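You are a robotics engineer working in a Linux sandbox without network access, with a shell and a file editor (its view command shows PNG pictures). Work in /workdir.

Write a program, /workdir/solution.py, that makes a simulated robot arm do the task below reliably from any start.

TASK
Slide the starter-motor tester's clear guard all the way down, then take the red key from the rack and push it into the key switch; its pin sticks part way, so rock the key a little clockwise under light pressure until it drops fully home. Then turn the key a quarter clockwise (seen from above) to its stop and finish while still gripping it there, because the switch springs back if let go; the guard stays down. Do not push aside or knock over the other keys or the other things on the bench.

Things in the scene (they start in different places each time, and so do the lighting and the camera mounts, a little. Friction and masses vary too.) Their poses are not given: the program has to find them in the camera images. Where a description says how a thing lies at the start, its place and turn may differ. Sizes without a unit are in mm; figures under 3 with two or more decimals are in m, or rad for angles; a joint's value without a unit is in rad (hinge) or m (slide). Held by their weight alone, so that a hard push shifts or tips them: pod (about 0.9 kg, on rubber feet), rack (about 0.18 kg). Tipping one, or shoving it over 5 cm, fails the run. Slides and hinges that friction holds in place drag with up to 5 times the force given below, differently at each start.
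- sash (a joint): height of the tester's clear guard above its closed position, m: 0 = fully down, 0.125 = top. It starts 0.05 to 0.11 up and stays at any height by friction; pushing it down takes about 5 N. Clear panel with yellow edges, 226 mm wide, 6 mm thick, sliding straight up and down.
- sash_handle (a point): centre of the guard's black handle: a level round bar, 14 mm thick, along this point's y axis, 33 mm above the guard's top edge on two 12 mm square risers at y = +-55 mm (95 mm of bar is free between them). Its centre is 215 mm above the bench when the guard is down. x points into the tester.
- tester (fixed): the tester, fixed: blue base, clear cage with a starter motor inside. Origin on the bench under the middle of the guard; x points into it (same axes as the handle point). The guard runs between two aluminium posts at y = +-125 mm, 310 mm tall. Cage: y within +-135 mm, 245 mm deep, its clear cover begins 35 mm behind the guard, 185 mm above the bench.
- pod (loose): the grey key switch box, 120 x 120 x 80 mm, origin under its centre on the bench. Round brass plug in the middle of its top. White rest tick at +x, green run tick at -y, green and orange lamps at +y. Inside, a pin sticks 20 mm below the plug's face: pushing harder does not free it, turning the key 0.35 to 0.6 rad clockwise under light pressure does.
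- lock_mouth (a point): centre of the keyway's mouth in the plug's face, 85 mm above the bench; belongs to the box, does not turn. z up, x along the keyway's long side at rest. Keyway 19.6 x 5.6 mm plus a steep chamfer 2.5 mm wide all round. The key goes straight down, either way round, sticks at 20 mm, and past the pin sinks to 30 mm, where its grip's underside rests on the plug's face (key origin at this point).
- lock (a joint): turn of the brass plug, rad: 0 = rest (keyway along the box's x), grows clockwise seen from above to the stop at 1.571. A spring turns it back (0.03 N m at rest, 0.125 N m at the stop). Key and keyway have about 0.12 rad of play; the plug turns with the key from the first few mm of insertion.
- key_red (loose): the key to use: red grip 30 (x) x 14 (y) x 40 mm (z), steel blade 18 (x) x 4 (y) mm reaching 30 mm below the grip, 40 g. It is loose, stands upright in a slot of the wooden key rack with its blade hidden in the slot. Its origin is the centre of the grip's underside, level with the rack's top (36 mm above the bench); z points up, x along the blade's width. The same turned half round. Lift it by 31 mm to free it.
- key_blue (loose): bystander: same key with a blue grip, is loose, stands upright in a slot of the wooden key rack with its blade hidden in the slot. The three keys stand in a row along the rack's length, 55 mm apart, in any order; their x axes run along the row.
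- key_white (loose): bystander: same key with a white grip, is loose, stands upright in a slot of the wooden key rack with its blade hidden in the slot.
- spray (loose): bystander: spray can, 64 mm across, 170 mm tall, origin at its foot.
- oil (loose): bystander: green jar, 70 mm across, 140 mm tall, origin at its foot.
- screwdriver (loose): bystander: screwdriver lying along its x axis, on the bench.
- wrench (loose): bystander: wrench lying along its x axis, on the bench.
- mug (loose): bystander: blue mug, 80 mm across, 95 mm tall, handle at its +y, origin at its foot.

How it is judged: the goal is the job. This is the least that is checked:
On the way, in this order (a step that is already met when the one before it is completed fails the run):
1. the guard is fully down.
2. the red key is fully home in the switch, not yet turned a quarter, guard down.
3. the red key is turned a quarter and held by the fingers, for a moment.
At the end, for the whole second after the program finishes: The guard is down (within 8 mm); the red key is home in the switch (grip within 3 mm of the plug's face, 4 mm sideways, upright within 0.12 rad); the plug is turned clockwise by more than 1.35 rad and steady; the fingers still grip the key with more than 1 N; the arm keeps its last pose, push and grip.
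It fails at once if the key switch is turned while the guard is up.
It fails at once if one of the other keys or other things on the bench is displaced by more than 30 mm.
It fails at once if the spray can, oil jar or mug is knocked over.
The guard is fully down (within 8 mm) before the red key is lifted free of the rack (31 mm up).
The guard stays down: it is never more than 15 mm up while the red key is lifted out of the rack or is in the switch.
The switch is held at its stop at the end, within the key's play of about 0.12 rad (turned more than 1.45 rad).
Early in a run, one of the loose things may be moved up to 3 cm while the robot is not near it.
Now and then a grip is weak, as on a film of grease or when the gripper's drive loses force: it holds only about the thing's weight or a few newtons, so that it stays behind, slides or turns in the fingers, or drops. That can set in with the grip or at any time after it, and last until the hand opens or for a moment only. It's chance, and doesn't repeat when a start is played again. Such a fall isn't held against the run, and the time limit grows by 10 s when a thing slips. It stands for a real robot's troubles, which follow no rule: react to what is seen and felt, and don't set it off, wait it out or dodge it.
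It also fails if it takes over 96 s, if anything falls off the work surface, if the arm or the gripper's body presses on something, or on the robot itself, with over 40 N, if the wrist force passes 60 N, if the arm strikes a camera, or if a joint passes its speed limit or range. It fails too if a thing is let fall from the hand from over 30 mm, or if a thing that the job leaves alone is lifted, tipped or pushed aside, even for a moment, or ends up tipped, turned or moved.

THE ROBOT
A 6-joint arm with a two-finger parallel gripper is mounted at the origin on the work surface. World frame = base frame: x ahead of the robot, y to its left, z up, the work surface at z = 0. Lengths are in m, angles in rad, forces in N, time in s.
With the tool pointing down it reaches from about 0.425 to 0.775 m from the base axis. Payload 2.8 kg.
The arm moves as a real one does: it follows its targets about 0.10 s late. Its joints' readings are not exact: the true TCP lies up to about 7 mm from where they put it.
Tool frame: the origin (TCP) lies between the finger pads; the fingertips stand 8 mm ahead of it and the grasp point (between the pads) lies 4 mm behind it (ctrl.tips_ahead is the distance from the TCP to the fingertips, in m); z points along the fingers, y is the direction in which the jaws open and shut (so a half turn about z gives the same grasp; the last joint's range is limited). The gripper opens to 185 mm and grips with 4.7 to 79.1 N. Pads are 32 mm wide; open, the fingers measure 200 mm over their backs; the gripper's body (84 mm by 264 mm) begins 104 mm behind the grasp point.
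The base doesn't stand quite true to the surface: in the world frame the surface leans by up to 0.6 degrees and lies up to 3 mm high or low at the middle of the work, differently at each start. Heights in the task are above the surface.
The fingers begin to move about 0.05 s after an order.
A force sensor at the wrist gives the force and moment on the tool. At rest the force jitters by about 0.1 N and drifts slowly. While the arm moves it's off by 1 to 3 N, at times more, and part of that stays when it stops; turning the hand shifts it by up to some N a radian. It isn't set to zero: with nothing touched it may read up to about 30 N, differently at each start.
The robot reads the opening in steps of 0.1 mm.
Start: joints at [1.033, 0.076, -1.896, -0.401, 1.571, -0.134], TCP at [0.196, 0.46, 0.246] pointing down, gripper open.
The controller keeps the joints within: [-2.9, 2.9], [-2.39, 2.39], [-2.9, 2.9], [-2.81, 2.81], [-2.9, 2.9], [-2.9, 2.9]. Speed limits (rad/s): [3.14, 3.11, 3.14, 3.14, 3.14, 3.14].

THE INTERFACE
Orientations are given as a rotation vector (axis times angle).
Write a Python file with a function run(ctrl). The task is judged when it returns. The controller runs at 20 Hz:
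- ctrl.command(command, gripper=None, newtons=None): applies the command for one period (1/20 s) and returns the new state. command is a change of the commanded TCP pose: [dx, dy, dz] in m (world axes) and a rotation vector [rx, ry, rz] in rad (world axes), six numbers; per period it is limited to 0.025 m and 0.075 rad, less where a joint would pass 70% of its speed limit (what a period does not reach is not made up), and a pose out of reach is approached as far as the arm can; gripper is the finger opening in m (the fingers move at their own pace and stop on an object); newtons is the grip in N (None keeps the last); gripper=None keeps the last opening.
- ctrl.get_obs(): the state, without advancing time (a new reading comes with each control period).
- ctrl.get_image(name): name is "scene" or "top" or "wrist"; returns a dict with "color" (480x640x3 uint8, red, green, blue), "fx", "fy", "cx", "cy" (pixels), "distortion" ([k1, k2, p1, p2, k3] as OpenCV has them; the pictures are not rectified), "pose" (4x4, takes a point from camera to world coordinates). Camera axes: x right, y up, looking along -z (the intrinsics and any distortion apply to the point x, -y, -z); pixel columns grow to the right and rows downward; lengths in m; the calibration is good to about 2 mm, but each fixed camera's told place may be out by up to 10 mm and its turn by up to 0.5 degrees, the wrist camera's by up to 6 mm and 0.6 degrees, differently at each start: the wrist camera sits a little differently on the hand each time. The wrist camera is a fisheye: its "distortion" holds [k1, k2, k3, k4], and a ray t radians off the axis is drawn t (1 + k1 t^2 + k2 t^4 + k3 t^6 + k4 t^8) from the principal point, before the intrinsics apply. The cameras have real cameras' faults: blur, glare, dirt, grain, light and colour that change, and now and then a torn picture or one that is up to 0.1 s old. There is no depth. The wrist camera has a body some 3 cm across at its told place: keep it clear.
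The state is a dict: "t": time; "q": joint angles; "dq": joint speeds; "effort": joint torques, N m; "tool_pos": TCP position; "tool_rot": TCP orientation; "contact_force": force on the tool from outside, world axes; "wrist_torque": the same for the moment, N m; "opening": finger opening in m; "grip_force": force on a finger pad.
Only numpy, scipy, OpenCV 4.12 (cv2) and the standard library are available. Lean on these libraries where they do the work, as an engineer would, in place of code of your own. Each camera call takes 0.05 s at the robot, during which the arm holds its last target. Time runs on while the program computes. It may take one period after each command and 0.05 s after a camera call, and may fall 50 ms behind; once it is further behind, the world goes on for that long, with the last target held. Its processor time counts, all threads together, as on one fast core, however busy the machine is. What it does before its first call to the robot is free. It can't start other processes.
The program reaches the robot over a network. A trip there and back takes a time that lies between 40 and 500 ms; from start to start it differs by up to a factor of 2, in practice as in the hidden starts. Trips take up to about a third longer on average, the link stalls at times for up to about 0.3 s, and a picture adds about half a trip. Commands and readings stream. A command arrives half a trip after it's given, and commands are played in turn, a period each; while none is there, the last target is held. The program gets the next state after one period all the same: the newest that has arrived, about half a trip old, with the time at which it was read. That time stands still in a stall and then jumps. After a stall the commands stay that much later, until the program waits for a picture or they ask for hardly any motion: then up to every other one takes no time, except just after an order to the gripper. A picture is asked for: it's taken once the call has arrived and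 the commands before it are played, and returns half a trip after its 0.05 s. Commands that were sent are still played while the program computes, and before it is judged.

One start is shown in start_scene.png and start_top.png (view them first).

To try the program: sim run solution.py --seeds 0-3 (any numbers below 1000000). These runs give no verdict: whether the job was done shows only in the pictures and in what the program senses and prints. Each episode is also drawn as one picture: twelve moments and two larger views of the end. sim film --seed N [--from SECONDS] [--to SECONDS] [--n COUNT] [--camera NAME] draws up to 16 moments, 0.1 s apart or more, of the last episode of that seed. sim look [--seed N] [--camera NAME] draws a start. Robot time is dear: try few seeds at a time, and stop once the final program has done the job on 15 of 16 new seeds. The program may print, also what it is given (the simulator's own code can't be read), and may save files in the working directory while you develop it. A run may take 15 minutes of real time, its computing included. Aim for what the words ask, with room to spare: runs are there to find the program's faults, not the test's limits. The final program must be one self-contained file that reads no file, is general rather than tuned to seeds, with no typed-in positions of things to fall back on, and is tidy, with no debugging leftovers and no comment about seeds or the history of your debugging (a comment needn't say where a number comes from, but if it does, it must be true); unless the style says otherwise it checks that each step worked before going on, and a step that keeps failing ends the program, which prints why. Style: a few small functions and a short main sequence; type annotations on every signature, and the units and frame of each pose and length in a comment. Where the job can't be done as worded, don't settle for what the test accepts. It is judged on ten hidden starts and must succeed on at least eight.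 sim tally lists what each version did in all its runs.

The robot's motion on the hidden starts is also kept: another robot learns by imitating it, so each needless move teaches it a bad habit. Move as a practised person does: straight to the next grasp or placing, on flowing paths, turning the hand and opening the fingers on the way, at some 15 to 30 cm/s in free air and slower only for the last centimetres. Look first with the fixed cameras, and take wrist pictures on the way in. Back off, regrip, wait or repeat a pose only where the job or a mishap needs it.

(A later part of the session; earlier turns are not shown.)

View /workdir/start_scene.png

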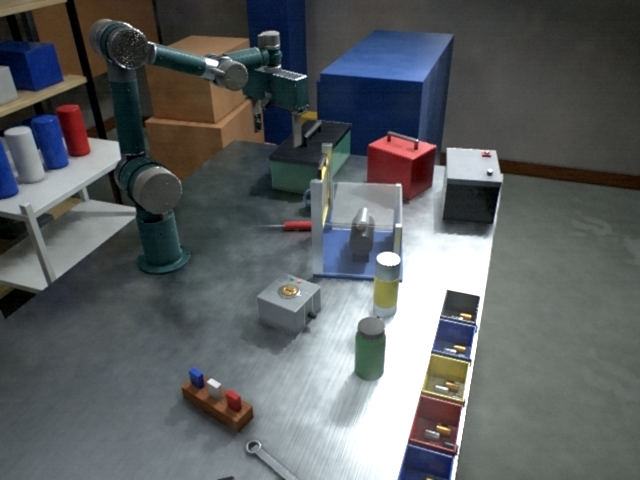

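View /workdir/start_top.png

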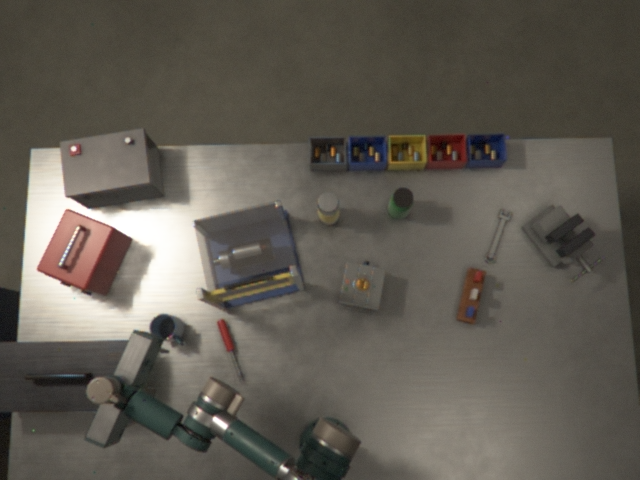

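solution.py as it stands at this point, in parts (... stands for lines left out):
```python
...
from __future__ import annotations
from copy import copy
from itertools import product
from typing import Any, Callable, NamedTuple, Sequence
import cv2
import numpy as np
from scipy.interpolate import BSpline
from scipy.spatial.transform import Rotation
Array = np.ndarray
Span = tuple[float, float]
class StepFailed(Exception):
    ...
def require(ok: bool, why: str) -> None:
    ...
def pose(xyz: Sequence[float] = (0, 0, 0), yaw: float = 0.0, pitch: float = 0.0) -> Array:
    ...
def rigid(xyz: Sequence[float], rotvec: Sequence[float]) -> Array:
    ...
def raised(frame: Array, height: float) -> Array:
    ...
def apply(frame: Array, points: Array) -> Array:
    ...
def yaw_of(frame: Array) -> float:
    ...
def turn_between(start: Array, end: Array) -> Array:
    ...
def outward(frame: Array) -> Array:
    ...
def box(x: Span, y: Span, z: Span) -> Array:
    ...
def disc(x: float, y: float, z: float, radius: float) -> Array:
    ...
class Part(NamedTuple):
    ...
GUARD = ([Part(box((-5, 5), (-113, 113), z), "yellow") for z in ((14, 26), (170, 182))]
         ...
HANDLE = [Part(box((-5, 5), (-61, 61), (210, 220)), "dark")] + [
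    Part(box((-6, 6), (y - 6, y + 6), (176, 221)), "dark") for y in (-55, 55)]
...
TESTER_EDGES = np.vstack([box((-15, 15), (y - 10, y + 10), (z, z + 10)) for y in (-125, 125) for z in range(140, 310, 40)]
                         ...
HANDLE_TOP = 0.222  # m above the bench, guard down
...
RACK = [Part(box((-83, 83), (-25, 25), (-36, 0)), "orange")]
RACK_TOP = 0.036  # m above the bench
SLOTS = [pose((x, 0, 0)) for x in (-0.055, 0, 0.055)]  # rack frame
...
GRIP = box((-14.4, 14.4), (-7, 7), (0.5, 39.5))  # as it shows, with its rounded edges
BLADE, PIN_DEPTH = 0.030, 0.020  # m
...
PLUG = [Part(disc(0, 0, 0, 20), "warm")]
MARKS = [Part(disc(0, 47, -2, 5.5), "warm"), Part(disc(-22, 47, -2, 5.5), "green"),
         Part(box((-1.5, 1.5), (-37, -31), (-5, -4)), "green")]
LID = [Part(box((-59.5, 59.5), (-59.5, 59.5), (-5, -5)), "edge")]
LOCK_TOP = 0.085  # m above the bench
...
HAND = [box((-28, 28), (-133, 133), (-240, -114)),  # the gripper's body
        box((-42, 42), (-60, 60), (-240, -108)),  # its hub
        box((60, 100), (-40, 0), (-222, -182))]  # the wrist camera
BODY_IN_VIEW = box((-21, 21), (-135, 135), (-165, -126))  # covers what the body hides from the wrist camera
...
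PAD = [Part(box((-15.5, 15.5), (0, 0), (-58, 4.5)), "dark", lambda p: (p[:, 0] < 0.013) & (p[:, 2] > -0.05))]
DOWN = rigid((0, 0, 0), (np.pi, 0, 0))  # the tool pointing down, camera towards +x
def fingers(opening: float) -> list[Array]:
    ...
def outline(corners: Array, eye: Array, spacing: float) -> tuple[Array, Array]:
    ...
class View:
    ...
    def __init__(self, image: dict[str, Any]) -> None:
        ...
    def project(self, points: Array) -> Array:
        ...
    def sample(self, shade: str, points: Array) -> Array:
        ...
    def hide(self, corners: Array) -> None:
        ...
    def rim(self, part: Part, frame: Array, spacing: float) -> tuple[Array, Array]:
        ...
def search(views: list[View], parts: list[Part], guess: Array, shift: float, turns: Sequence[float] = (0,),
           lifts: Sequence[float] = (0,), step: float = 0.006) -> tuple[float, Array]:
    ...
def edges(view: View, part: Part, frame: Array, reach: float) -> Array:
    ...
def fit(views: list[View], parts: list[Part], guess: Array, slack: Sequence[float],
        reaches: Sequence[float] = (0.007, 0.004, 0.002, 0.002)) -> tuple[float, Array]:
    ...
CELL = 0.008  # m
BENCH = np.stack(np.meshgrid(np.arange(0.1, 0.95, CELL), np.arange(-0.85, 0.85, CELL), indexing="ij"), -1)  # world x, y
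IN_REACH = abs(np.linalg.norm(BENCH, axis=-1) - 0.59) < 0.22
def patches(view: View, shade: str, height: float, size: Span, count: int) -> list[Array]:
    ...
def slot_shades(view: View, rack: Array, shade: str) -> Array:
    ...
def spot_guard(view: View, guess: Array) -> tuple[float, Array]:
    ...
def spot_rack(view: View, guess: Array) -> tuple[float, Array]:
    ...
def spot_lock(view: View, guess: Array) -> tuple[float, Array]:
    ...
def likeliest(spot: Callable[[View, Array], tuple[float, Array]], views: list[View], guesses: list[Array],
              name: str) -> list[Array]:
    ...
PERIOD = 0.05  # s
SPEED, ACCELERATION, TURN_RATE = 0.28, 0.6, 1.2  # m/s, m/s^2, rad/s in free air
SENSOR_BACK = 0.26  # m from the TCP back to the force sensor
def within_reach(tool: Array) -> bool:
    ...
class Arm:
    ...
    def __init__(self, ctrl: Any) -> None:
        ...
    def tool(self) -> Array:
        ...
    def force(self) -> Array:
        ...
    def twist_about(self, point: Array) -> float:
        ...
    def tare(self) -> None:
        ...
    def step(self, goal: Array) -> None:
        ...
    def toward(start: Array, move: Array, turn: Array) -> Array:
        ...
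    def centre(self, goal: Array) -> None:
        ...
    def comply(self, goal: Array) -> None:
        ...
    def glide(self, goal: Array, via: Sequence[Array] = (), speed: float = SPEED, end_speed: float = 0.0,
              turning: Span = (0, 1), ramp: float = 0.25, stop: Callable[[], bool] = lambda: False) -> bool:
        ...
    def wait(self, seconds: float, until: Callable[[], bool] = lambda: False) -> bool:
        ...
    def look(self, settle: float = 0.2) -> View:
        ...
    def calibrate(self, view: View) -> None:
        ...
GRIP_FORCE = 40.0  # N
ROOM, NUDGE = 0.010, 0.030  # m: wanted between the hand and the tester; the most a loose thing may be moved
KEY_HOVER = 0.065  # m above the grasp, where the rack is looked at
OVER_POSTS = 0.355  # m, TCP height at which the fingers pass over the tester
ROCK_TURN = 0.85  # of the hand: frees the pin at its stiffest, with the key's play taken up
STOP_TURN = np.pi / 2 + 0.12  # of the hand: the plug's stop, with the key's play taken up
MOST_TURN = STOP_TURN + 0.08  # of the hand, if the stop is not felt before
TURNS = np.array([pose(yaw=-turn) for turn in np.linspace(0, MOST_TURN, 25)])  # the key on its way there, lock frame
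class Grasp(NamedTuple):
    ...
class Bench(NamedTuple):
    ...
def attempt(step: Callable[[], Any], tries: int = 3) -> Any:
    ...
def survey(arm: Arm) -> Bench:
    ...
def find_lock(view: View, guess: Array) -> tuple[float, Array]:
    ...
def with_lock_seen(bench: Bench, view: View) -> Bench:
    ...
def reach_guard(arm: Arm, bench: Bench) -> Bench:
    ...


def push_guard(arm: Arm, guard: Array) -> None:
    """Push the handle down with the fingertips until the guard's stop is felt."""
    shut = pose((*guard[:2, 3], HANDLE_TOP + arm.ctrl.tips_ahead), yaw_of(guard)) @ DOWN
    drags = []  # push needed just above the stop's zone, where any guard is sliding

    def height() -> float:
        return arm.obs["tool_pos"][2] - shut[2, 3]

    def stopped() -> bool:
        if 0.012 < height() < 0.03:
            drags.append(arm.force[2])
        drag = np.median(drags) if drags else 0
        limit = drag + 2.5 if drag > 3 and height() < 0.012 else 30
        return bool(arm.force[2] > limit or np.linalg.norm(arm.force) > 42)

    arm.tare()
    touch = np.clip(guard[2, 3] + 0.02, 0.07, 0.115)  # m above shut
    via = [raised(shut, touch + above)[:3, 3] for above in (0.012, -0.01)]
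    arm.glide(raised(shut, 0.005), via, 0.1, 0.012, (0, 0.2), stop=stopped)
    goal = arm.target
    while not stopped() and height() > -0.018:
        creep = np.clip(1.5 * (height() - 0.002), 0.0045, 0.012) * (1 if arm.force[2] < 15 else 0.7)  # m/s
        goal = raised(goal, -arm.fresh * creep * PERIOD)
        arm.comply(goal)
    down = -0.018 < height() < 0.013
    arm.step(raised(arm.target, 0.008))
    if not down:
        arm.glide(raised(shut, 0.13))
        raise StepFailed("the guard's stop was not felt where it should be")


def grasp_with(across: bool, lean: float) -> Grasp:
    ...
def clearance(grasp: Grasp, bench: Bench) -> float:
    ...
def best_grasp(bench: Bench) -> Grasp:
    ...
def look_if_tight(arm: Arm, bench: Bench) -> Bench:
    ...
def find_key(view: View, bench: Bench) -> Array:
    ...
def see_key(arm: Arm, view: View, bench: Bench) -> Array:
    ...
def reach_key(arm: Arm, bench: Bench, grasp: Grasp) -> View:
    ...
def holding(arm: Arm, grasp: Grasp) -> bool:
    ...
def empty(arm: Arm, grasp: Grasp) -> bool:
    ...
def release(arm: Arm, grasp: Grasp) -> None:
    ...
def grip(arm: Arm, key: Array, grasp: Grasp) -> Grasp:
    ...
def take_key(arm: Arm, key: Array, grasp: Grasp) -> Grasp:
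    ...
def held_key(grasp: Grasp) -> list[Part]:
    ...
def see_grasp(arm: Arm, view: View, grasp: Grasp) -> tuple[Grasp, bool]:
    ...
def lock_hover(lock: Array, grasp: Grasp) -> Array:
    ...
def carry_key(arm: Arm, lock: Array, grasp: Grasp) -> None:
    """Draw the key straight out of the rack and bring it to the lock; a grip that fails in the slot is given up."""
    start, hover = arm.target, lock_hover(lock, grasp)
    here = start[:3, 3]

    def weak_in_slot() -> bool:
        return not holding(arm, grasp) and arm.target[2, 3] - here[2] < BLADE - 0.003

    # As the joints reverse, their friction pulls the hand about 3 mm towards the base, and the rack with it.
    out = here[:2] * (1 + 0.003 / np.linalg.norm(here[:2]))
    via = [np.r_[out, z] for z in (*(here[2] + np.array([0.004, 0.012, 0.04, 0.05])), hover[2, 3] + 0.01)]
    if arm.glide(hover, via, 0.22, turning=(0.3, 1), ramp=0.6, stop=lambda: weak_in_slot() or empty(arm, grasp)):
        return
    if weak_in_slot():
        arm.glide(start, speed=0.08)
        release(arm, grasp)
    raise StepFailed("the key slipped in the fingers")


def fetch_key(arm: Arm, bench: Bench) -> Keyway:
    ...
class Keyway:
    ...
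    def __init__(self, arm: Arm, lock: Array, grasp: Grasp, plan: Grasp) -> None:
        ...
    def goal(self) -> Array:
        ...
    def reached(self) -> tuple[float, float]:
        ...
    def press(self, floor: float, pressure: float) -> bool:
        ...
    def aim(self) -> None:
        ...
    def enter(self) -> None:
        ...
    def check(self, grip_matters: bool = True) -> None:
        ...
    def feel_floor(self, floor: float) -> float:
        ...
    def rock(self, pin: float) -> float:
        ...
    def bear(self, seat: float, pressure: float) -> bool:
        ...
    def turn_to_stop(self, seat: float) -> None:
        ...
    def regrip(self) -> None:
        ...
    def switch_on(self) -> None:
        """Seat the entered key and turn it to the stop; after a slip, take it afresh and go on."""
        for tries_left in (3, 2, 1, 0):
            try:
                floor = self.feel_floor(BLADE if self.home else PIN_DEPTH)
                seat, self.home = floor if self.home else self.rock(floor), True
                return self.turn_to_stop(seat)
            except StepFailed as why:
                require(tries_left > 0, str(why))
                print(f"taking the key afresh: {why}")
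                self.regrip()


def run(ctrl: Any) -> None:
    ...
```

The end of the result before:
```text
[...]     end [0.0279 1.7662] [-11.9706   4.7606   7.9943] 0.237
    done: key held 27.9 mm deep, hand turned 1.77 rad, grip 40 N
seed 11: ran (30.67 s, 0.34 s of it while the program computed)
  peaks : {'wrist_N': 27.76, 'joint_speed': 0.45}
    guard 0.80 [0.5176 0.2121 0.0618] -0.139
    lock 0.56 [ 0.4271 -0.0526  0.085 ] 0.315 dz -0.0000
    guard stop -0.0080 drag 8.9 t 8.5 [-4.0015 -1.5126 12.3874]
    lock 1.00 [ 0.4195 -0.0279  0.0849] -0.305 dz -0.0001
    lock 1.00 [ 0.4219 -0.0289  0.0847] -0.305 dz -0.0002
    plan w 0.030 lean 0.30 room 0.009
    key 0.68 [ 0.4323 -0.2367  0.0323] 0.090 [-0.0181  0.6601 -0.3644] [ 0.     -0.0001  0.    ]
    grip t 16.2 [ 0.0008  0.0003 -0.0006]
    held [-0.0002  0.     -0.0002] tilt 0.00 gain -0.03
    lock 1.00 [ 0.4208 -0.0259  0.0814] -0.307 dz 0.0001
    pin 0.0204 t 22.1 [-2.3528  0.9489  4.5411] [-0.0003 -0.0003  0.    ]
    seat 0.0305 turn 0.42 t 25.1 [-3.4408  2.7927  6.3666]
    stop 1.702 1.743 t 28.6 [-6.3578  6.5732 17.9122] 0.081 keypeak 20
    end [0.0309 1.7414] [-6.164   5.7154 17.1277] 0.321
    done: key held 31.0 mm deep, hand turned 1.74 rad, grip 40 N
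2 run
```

```bash
cd /workdir && for f in solution.py debug.py; do python3 - $f <<'E'
import sys
s=open(sys.argv[1]).read()
def rep(a,b):
    global s
    assert a in s,a
    s=s.replace(a,b)
rep("height() < 0.012 else 30","height() < 0.012 else 35")
rep("np.linalg.norm(arm.force) > 42)","np.linalg.norm(arm.force) > 44)")
rep("""    arm.glide(raised(shut, 0.005), via, 0.1, 0.012, (0, 0.2), stop=stopped)
""","""    if not arm.glide(raised(shut, 0.005), via, 0.1, 0.012, (0, 0.2), stop=stopped) and height() > 0.013:
        arm.wait(0.5, lambda: not stopped())  # the jolt of meeting a stiff guard passes
""")
rep("""    def height() -> float:
""","""    def height() -> float:  # m, TCP above shut
""")
rep("""    via = [np.r_[out, z] for z in (*(here[2] + np.array([0.004, 0.012, 0.04, 0.05])), hover[2, 3] + 0.01)]
""","""    via = [np.r_[out, here[2] + lift] for lift in (0.004, 0.012, 0.04, 0.05)] + [np.r_[out, hover[2, 3] + 0.01]]
""")
rep("""                seat, self.home = floor if self.home else self.rock(floor), True
""","""                seat = floor if self.home else self.rock(floor)
                self.home = True
""")
open(sys.argv[1],'w').write(s)
E
done; sim run solution.py --seeds 100-103
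```

```text
seed 100: ran (26.98 s, 0.28 s of it while the program computed)
  peaks (forces smoothed over 0.04 s; joint_speed as a share of its limit): {'wrist_N': 21.3, 'joint_speed': 0.32}
  printed:
    done: key held 29.8 mm deep, hand turned 1.74 rad, grip 40 N
seed 101: ran (28.37 s, 0.3 s of it while the program computed)
  peaks (forces smoothed over 0.04 s; joint_speed as a share of its limit): {'wrist_N': 24.3, 'joint_speed': 0.32}
  printed:
    done: key held 31.5 mm deep, hand turned 1.75 rad, grip 40 N
seed 102: ran (27.37 s, 0.25 s of it while the program computed)
  peaks (forces smoothed over 0.04 s; joint_speed as a share of its limit): {'wrist_N': 27.16, 'joint_speed': 0.42}
  printed:
    done: key held 28.0 mm deep, hand turned 1.75 rad, grip 40 N
seed 103: ran (25.27 s, 0.17 s of it while the program computed)
  peaks (forces smoothed over 0.04 s; joint_speed as a share of its limit): {'wrist_N': 26.61, 'joint_speed': 0.32}
  printed:
    done: key held 30.9 mm deep, hand turned 1.74 rad, grip 40 N
seed 100 drawn, picture: /workdir/pics/film_80_100.png
seed 101 drawn, picture: /workdir/pics/film_80_101.png
seed 102 drawn, picture: /workdir/pics/film_80_102.png
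seed 103 drawn, picture: /workdir/pics/film_80_103.png
4 run
```

View /workdir/pics/film_80_102.png

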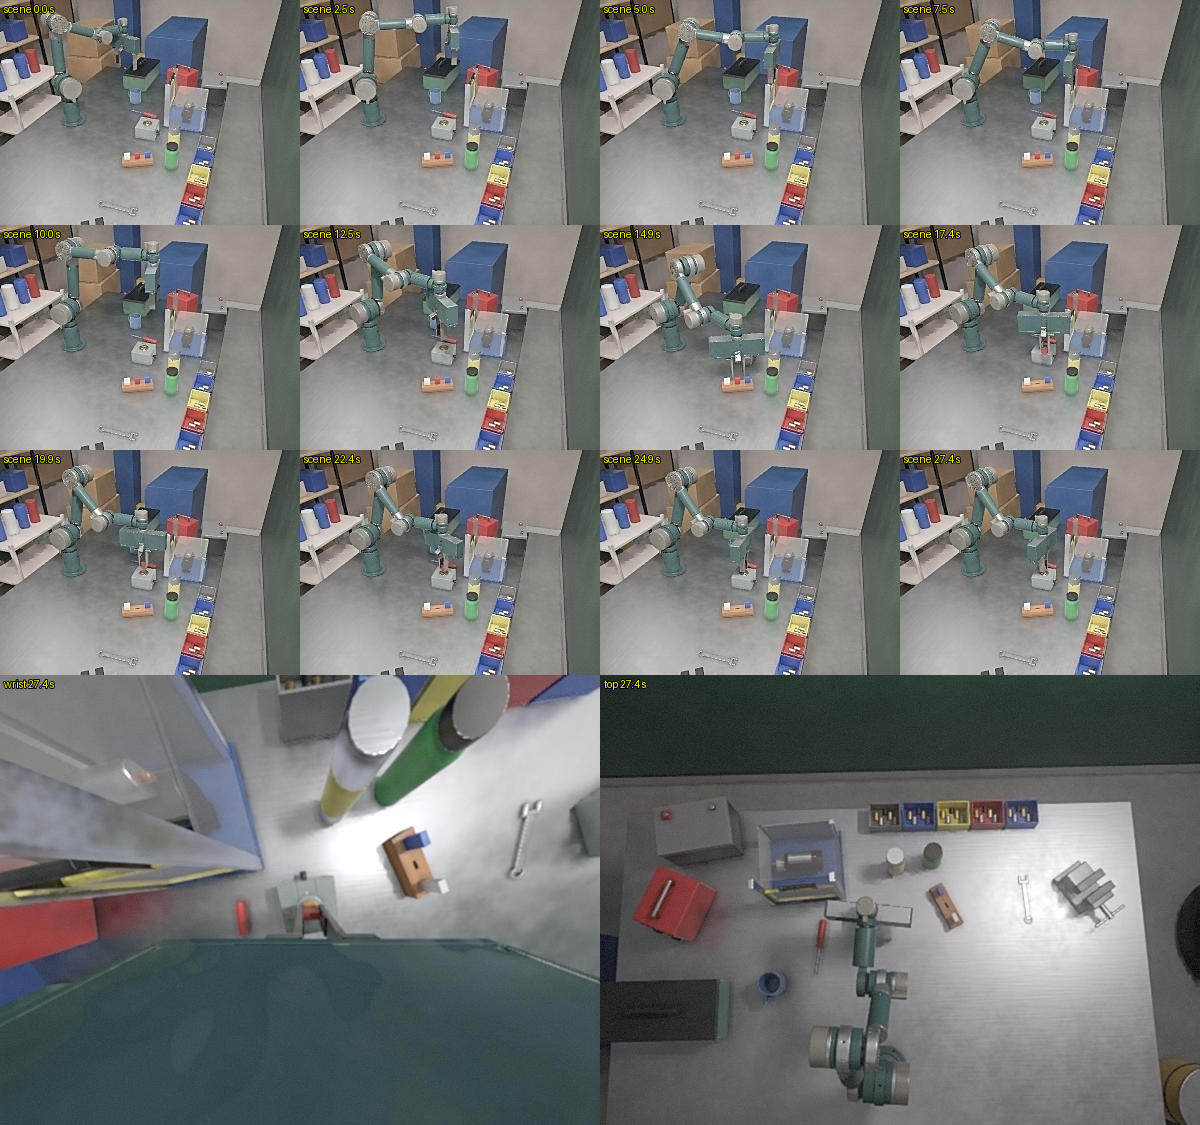

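```bash
cd /workdir && sim run solution.py --seeds 104-109 | sed 's/(forces smoothed.*limit)//' | grep -v printed
```

```text
seed 104: ran (23.13 s, 0.19 s of it while the program computed)
  peaks : {'wrist_N': 24.44, 'joint_speed': 0.32}
    done: key held 28.6 mm deep, hand turned 1.75 rad, grip 40 N
seed 105: ran (27.87 s, 0.31 s of it while the program computed)
  peaks : {'wrist_N': 25.89, 'joint_speed': 0.32}
    done: key held 29.2 mm deep, hand turned 1.75 rad, grip 40 N
seed 106: ran (23.96 s, 0.17 s of it while the program computed)
  peaks : {'wrist_N': 26.13, 'joint_speed': 0.36}
    done: key held 29.0 mm deep, hand turned 1.75 rad, grip 40 N
seed 107: ran (27.43 s, 0.19 s of it while the program computed)
  peaks : {'wrist_N': 22.12, 'joint_speed': 0.32}
    taking the key afresh: the grip on the key has failed
    done: key held 30.0 mm deep, hand turned 1.76 rad, grip 40 N
seed 108: ran (23.72 s, 0.25 s of it while the program computed)
  peaks : {'wrist_N': 20.0, 'joint_speed': 0.32}
    done: key held 29.2 mm deep, hand turned 1.72 rad, grip 40 N
seed 109: ran (25.12 s, 0.24 s of it while the program computed)
  peaks : {'wrist_N': 28.88, 'joint_speed': 0.32}
    done: key held 31.0 mm deep, hand turned 1.72 rad, grip 40 N
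seed 104 drawn, picture: /workdir/pics/film_86_104.png
seed 105 drawn, picture: /workdir/pics/film_86_105.png
seed 106 drawn, picture: /workdir/pics/film_86_106.png
seed 107 drawn, picture: /workdir/pics/film_86_107.png
seed 108 drawn, picture: /workdir/pics/film_86_108.png
seed 109 drawn, picture: /workdir/pics/film_86_109.png
6 run
```

```bash
cd /workdir && sim run solution.py --seeds 110-115 | sed 's/(forces smoothed.*limit)//' | grep -v printed; sim tally | tail -3
```

```text
seed 110: ran (33.58 s, 0.3 s of it while the program computed)
  peaks : {'wrist_N': 29.7, 'joint_speed': 0.46}
    taking the key afresh: the grip on the key has failed
    done: key held 31.0 mm deep, hand turned 1.73 rad, grip 40 N
seed 111: ran (27.13 s, 0.17 s of it while the program computed)
  peaks : {'wrist_N': 20.62, 'joint_speed': 0.32}
    done: key held 30.0 mm deep, hand turned 1.75 rad, grip 40 N
seed 112: ran (26.84 s, 0.17 s of it while the program computed)
  peaks : {'wrist_N': 19.87, 'joint_speed': 0.32}
    done: key held 31.6 mm deep, hand turned 1.76 rad, grip 40 N
seed 113: ran (24.25 s, 0.15 s of it while the program computed)
  peaks : {'wrist_N': 27.6, 'joint_speed': 0.32}
    done: key held 29.3 mm deep, hand turned 1.74 rad, grip 40 N
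seed 114: ran (27.39 s, 0.23 s of it while the program computed)
  peaks : {'wrist_N': 25.18, 'joint_speed': 0.32}
    done: key held 31.5 mm deep, hand turned 1.76 rad, grip 40 N
seed 115: ran (25.97 s, 0.13 s of it while the program computed)
  peaks : {'wrist_N': 22.43, 'joint_speed': 0.32}
    done: key held 30.6 mm deep, hand turned 1.76 rad, grip 40 N
seed 110 drawn, picture: /workdir/pics/film_92_110.png
seed 111 drawn, picture: /workdir/pics/film_92_111.png
seed 112 drawn, picture: /workdir/pics/film_92_112.png
seed 113 drawn, picture: /workdir/pics/film_92_113.png
seed 114 drawn, picture: /workdir/pics/film_92_114.png
seed 115 drawn, picture: /workdir/pics/film_92_115.png
6 run
version 13, dev.py: 4 runs, on seeds 30,35,40-41; peak wrist force 42 N, highest fall 0 mm, largest shift of a thing to be left alone 0 mm
version 14, dev.py: 2 runs, on seeds 11,35; peak wrist force 34 N, highest fall 0 mm, largest shift of a thing to be left alone 2 mm
version 15, solution.py as it stands: 16 runs, on seeds 100-115; peak wrist force 30 N, highest fall 4 mm, largest shift of a thing to be left alone 3 mm
```

```bash
cd /workdir && python3 - <<'E'
import cv2,glob,numpy as np
ims=[]
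for s in range(100,116):
    im=cv2.imread(sorted(glob.glob(f'pics/film_*_{s}.png'))[-1])
    w=cv2.resize(im[675+150:675+290,230:400],None,fx=2.2,fy=2.2,interpolation=cv2.INTER_CUBIC)
    sc=cv2.resize(im[450:675,900:1200],(410,308),interpolation=cv2.INTER_CUBIC)
    t=np.hstack([w[:308],sc]);cv2.putText(t,str(s),(5,25),0,.8,(0,255,255),2);ims.append(t)
for k in (0,1): cv2.imwrite(f'e{k}.png',np.vstack([np.hstack(ims[8*k+2*i:8*k+2*i+2]) for i in range(4)]))
E
```

View /workdir/e0.png

View /workdir/e1.png

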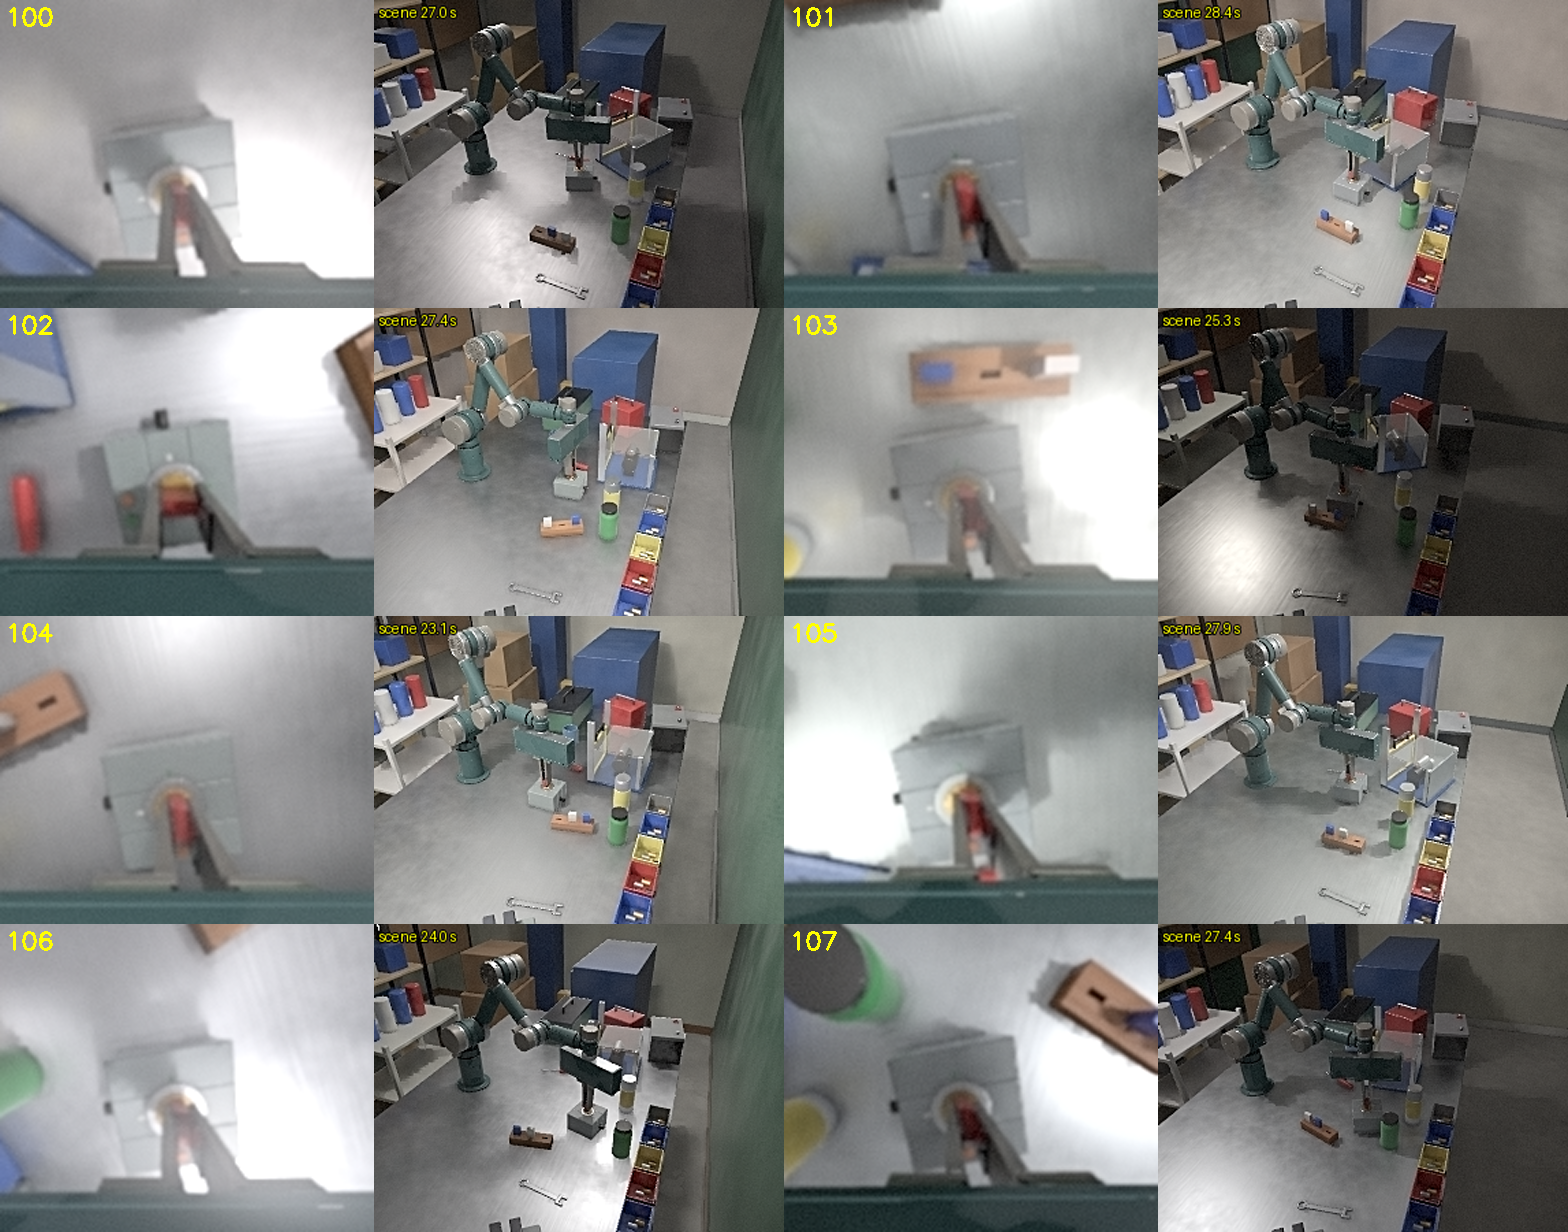

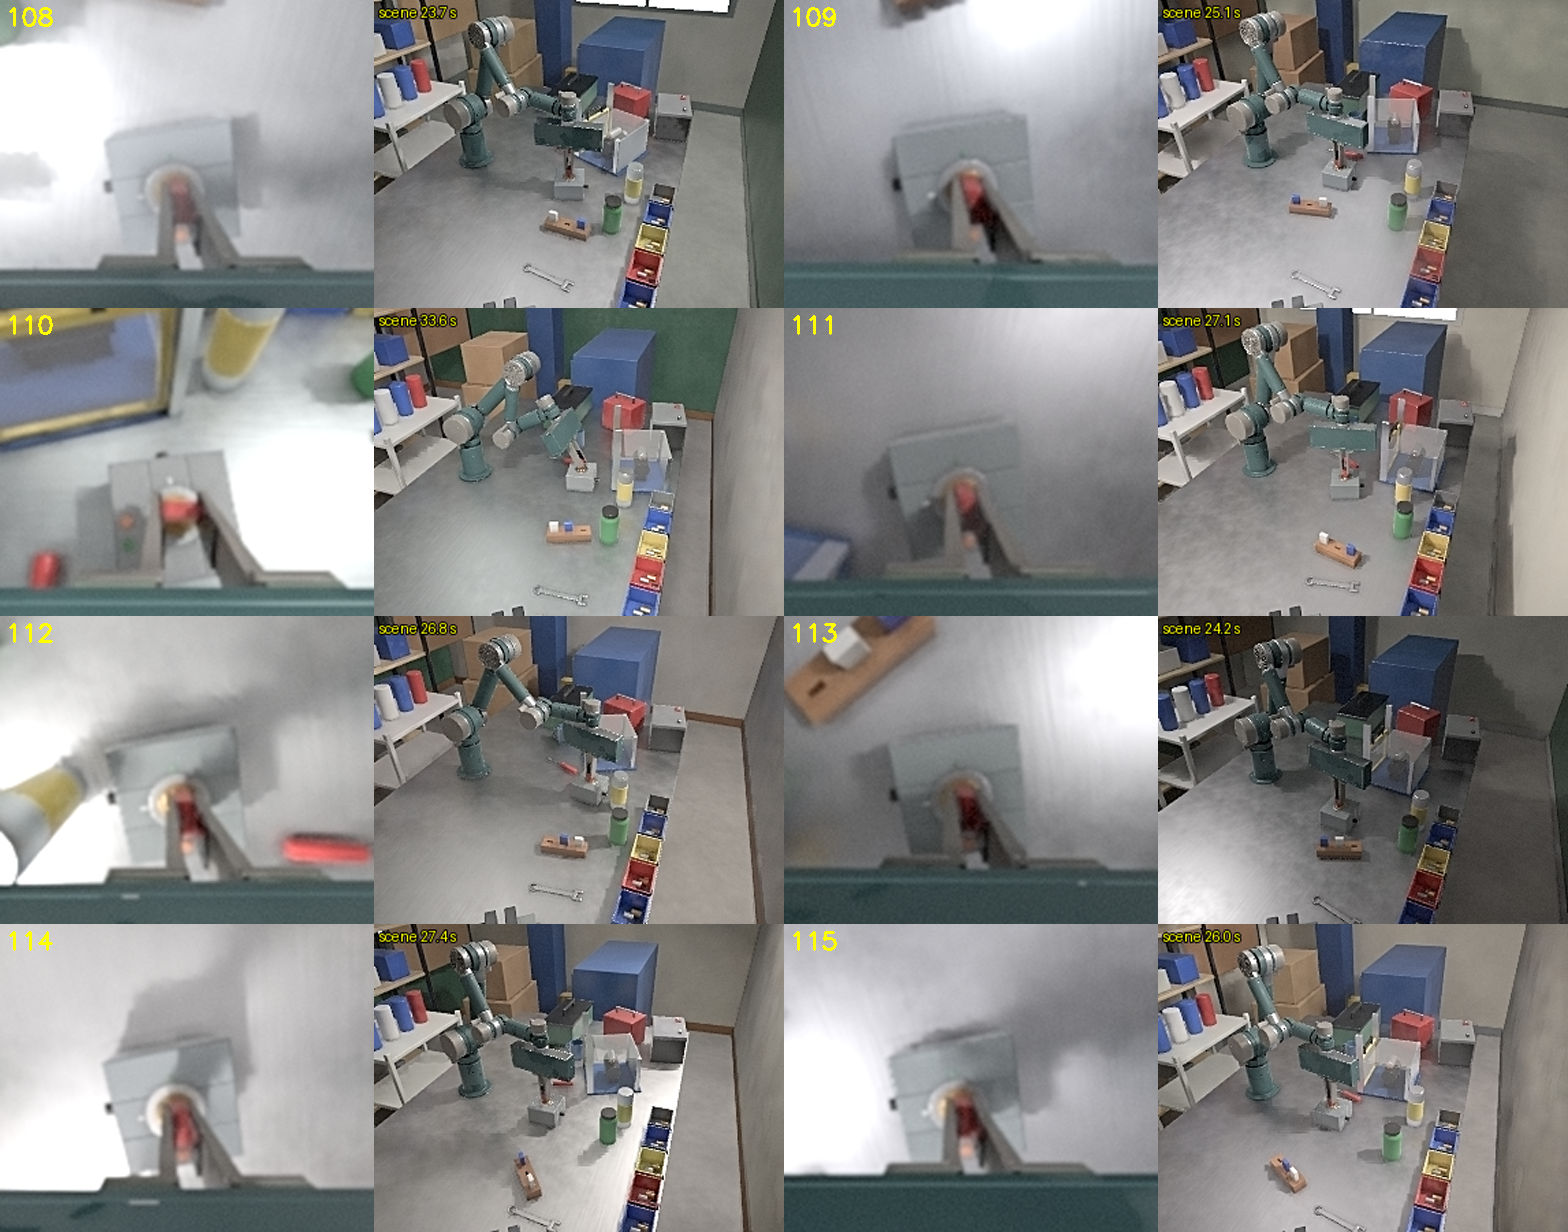

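```bash
cd /workdir && grep -n -i -E '#D|debug|seed|open\(|pickle' solution.py; python3 - <<'E'
import ast,re
s=open('solution.py').read();t=ast.parse(s)
for f in ast.walk(t):
    if isinstance(f,ast.FunctionDef):
        if f.returns is None or any(a.annotation is None and a.arg!='self' for a in f.args.args): print('untyped',f.name)
        if len(re.findall(r'\b'+f.name+r'\b',s))<2 and f.name!='run': print('unused',f.name)
for n in set(re.findall(r'\b[A-Z][A-Z_]{2,}\b',s)):
    if len(re.findall(r'\b'+n+r'\b',s))<2: print('once',n)
print(len(s.splitlines()),'lines')
E
sim tally | tail -1
```

```text
once INTER_NEAREST
once INTER_LINEAR
919 lines
version 15, solution.py as it stands: 16 runs, on seeds 100-115; peak wrist force 30 N, highest fall 4 mm, largest shift of a thing to be left alone 3 mm
```

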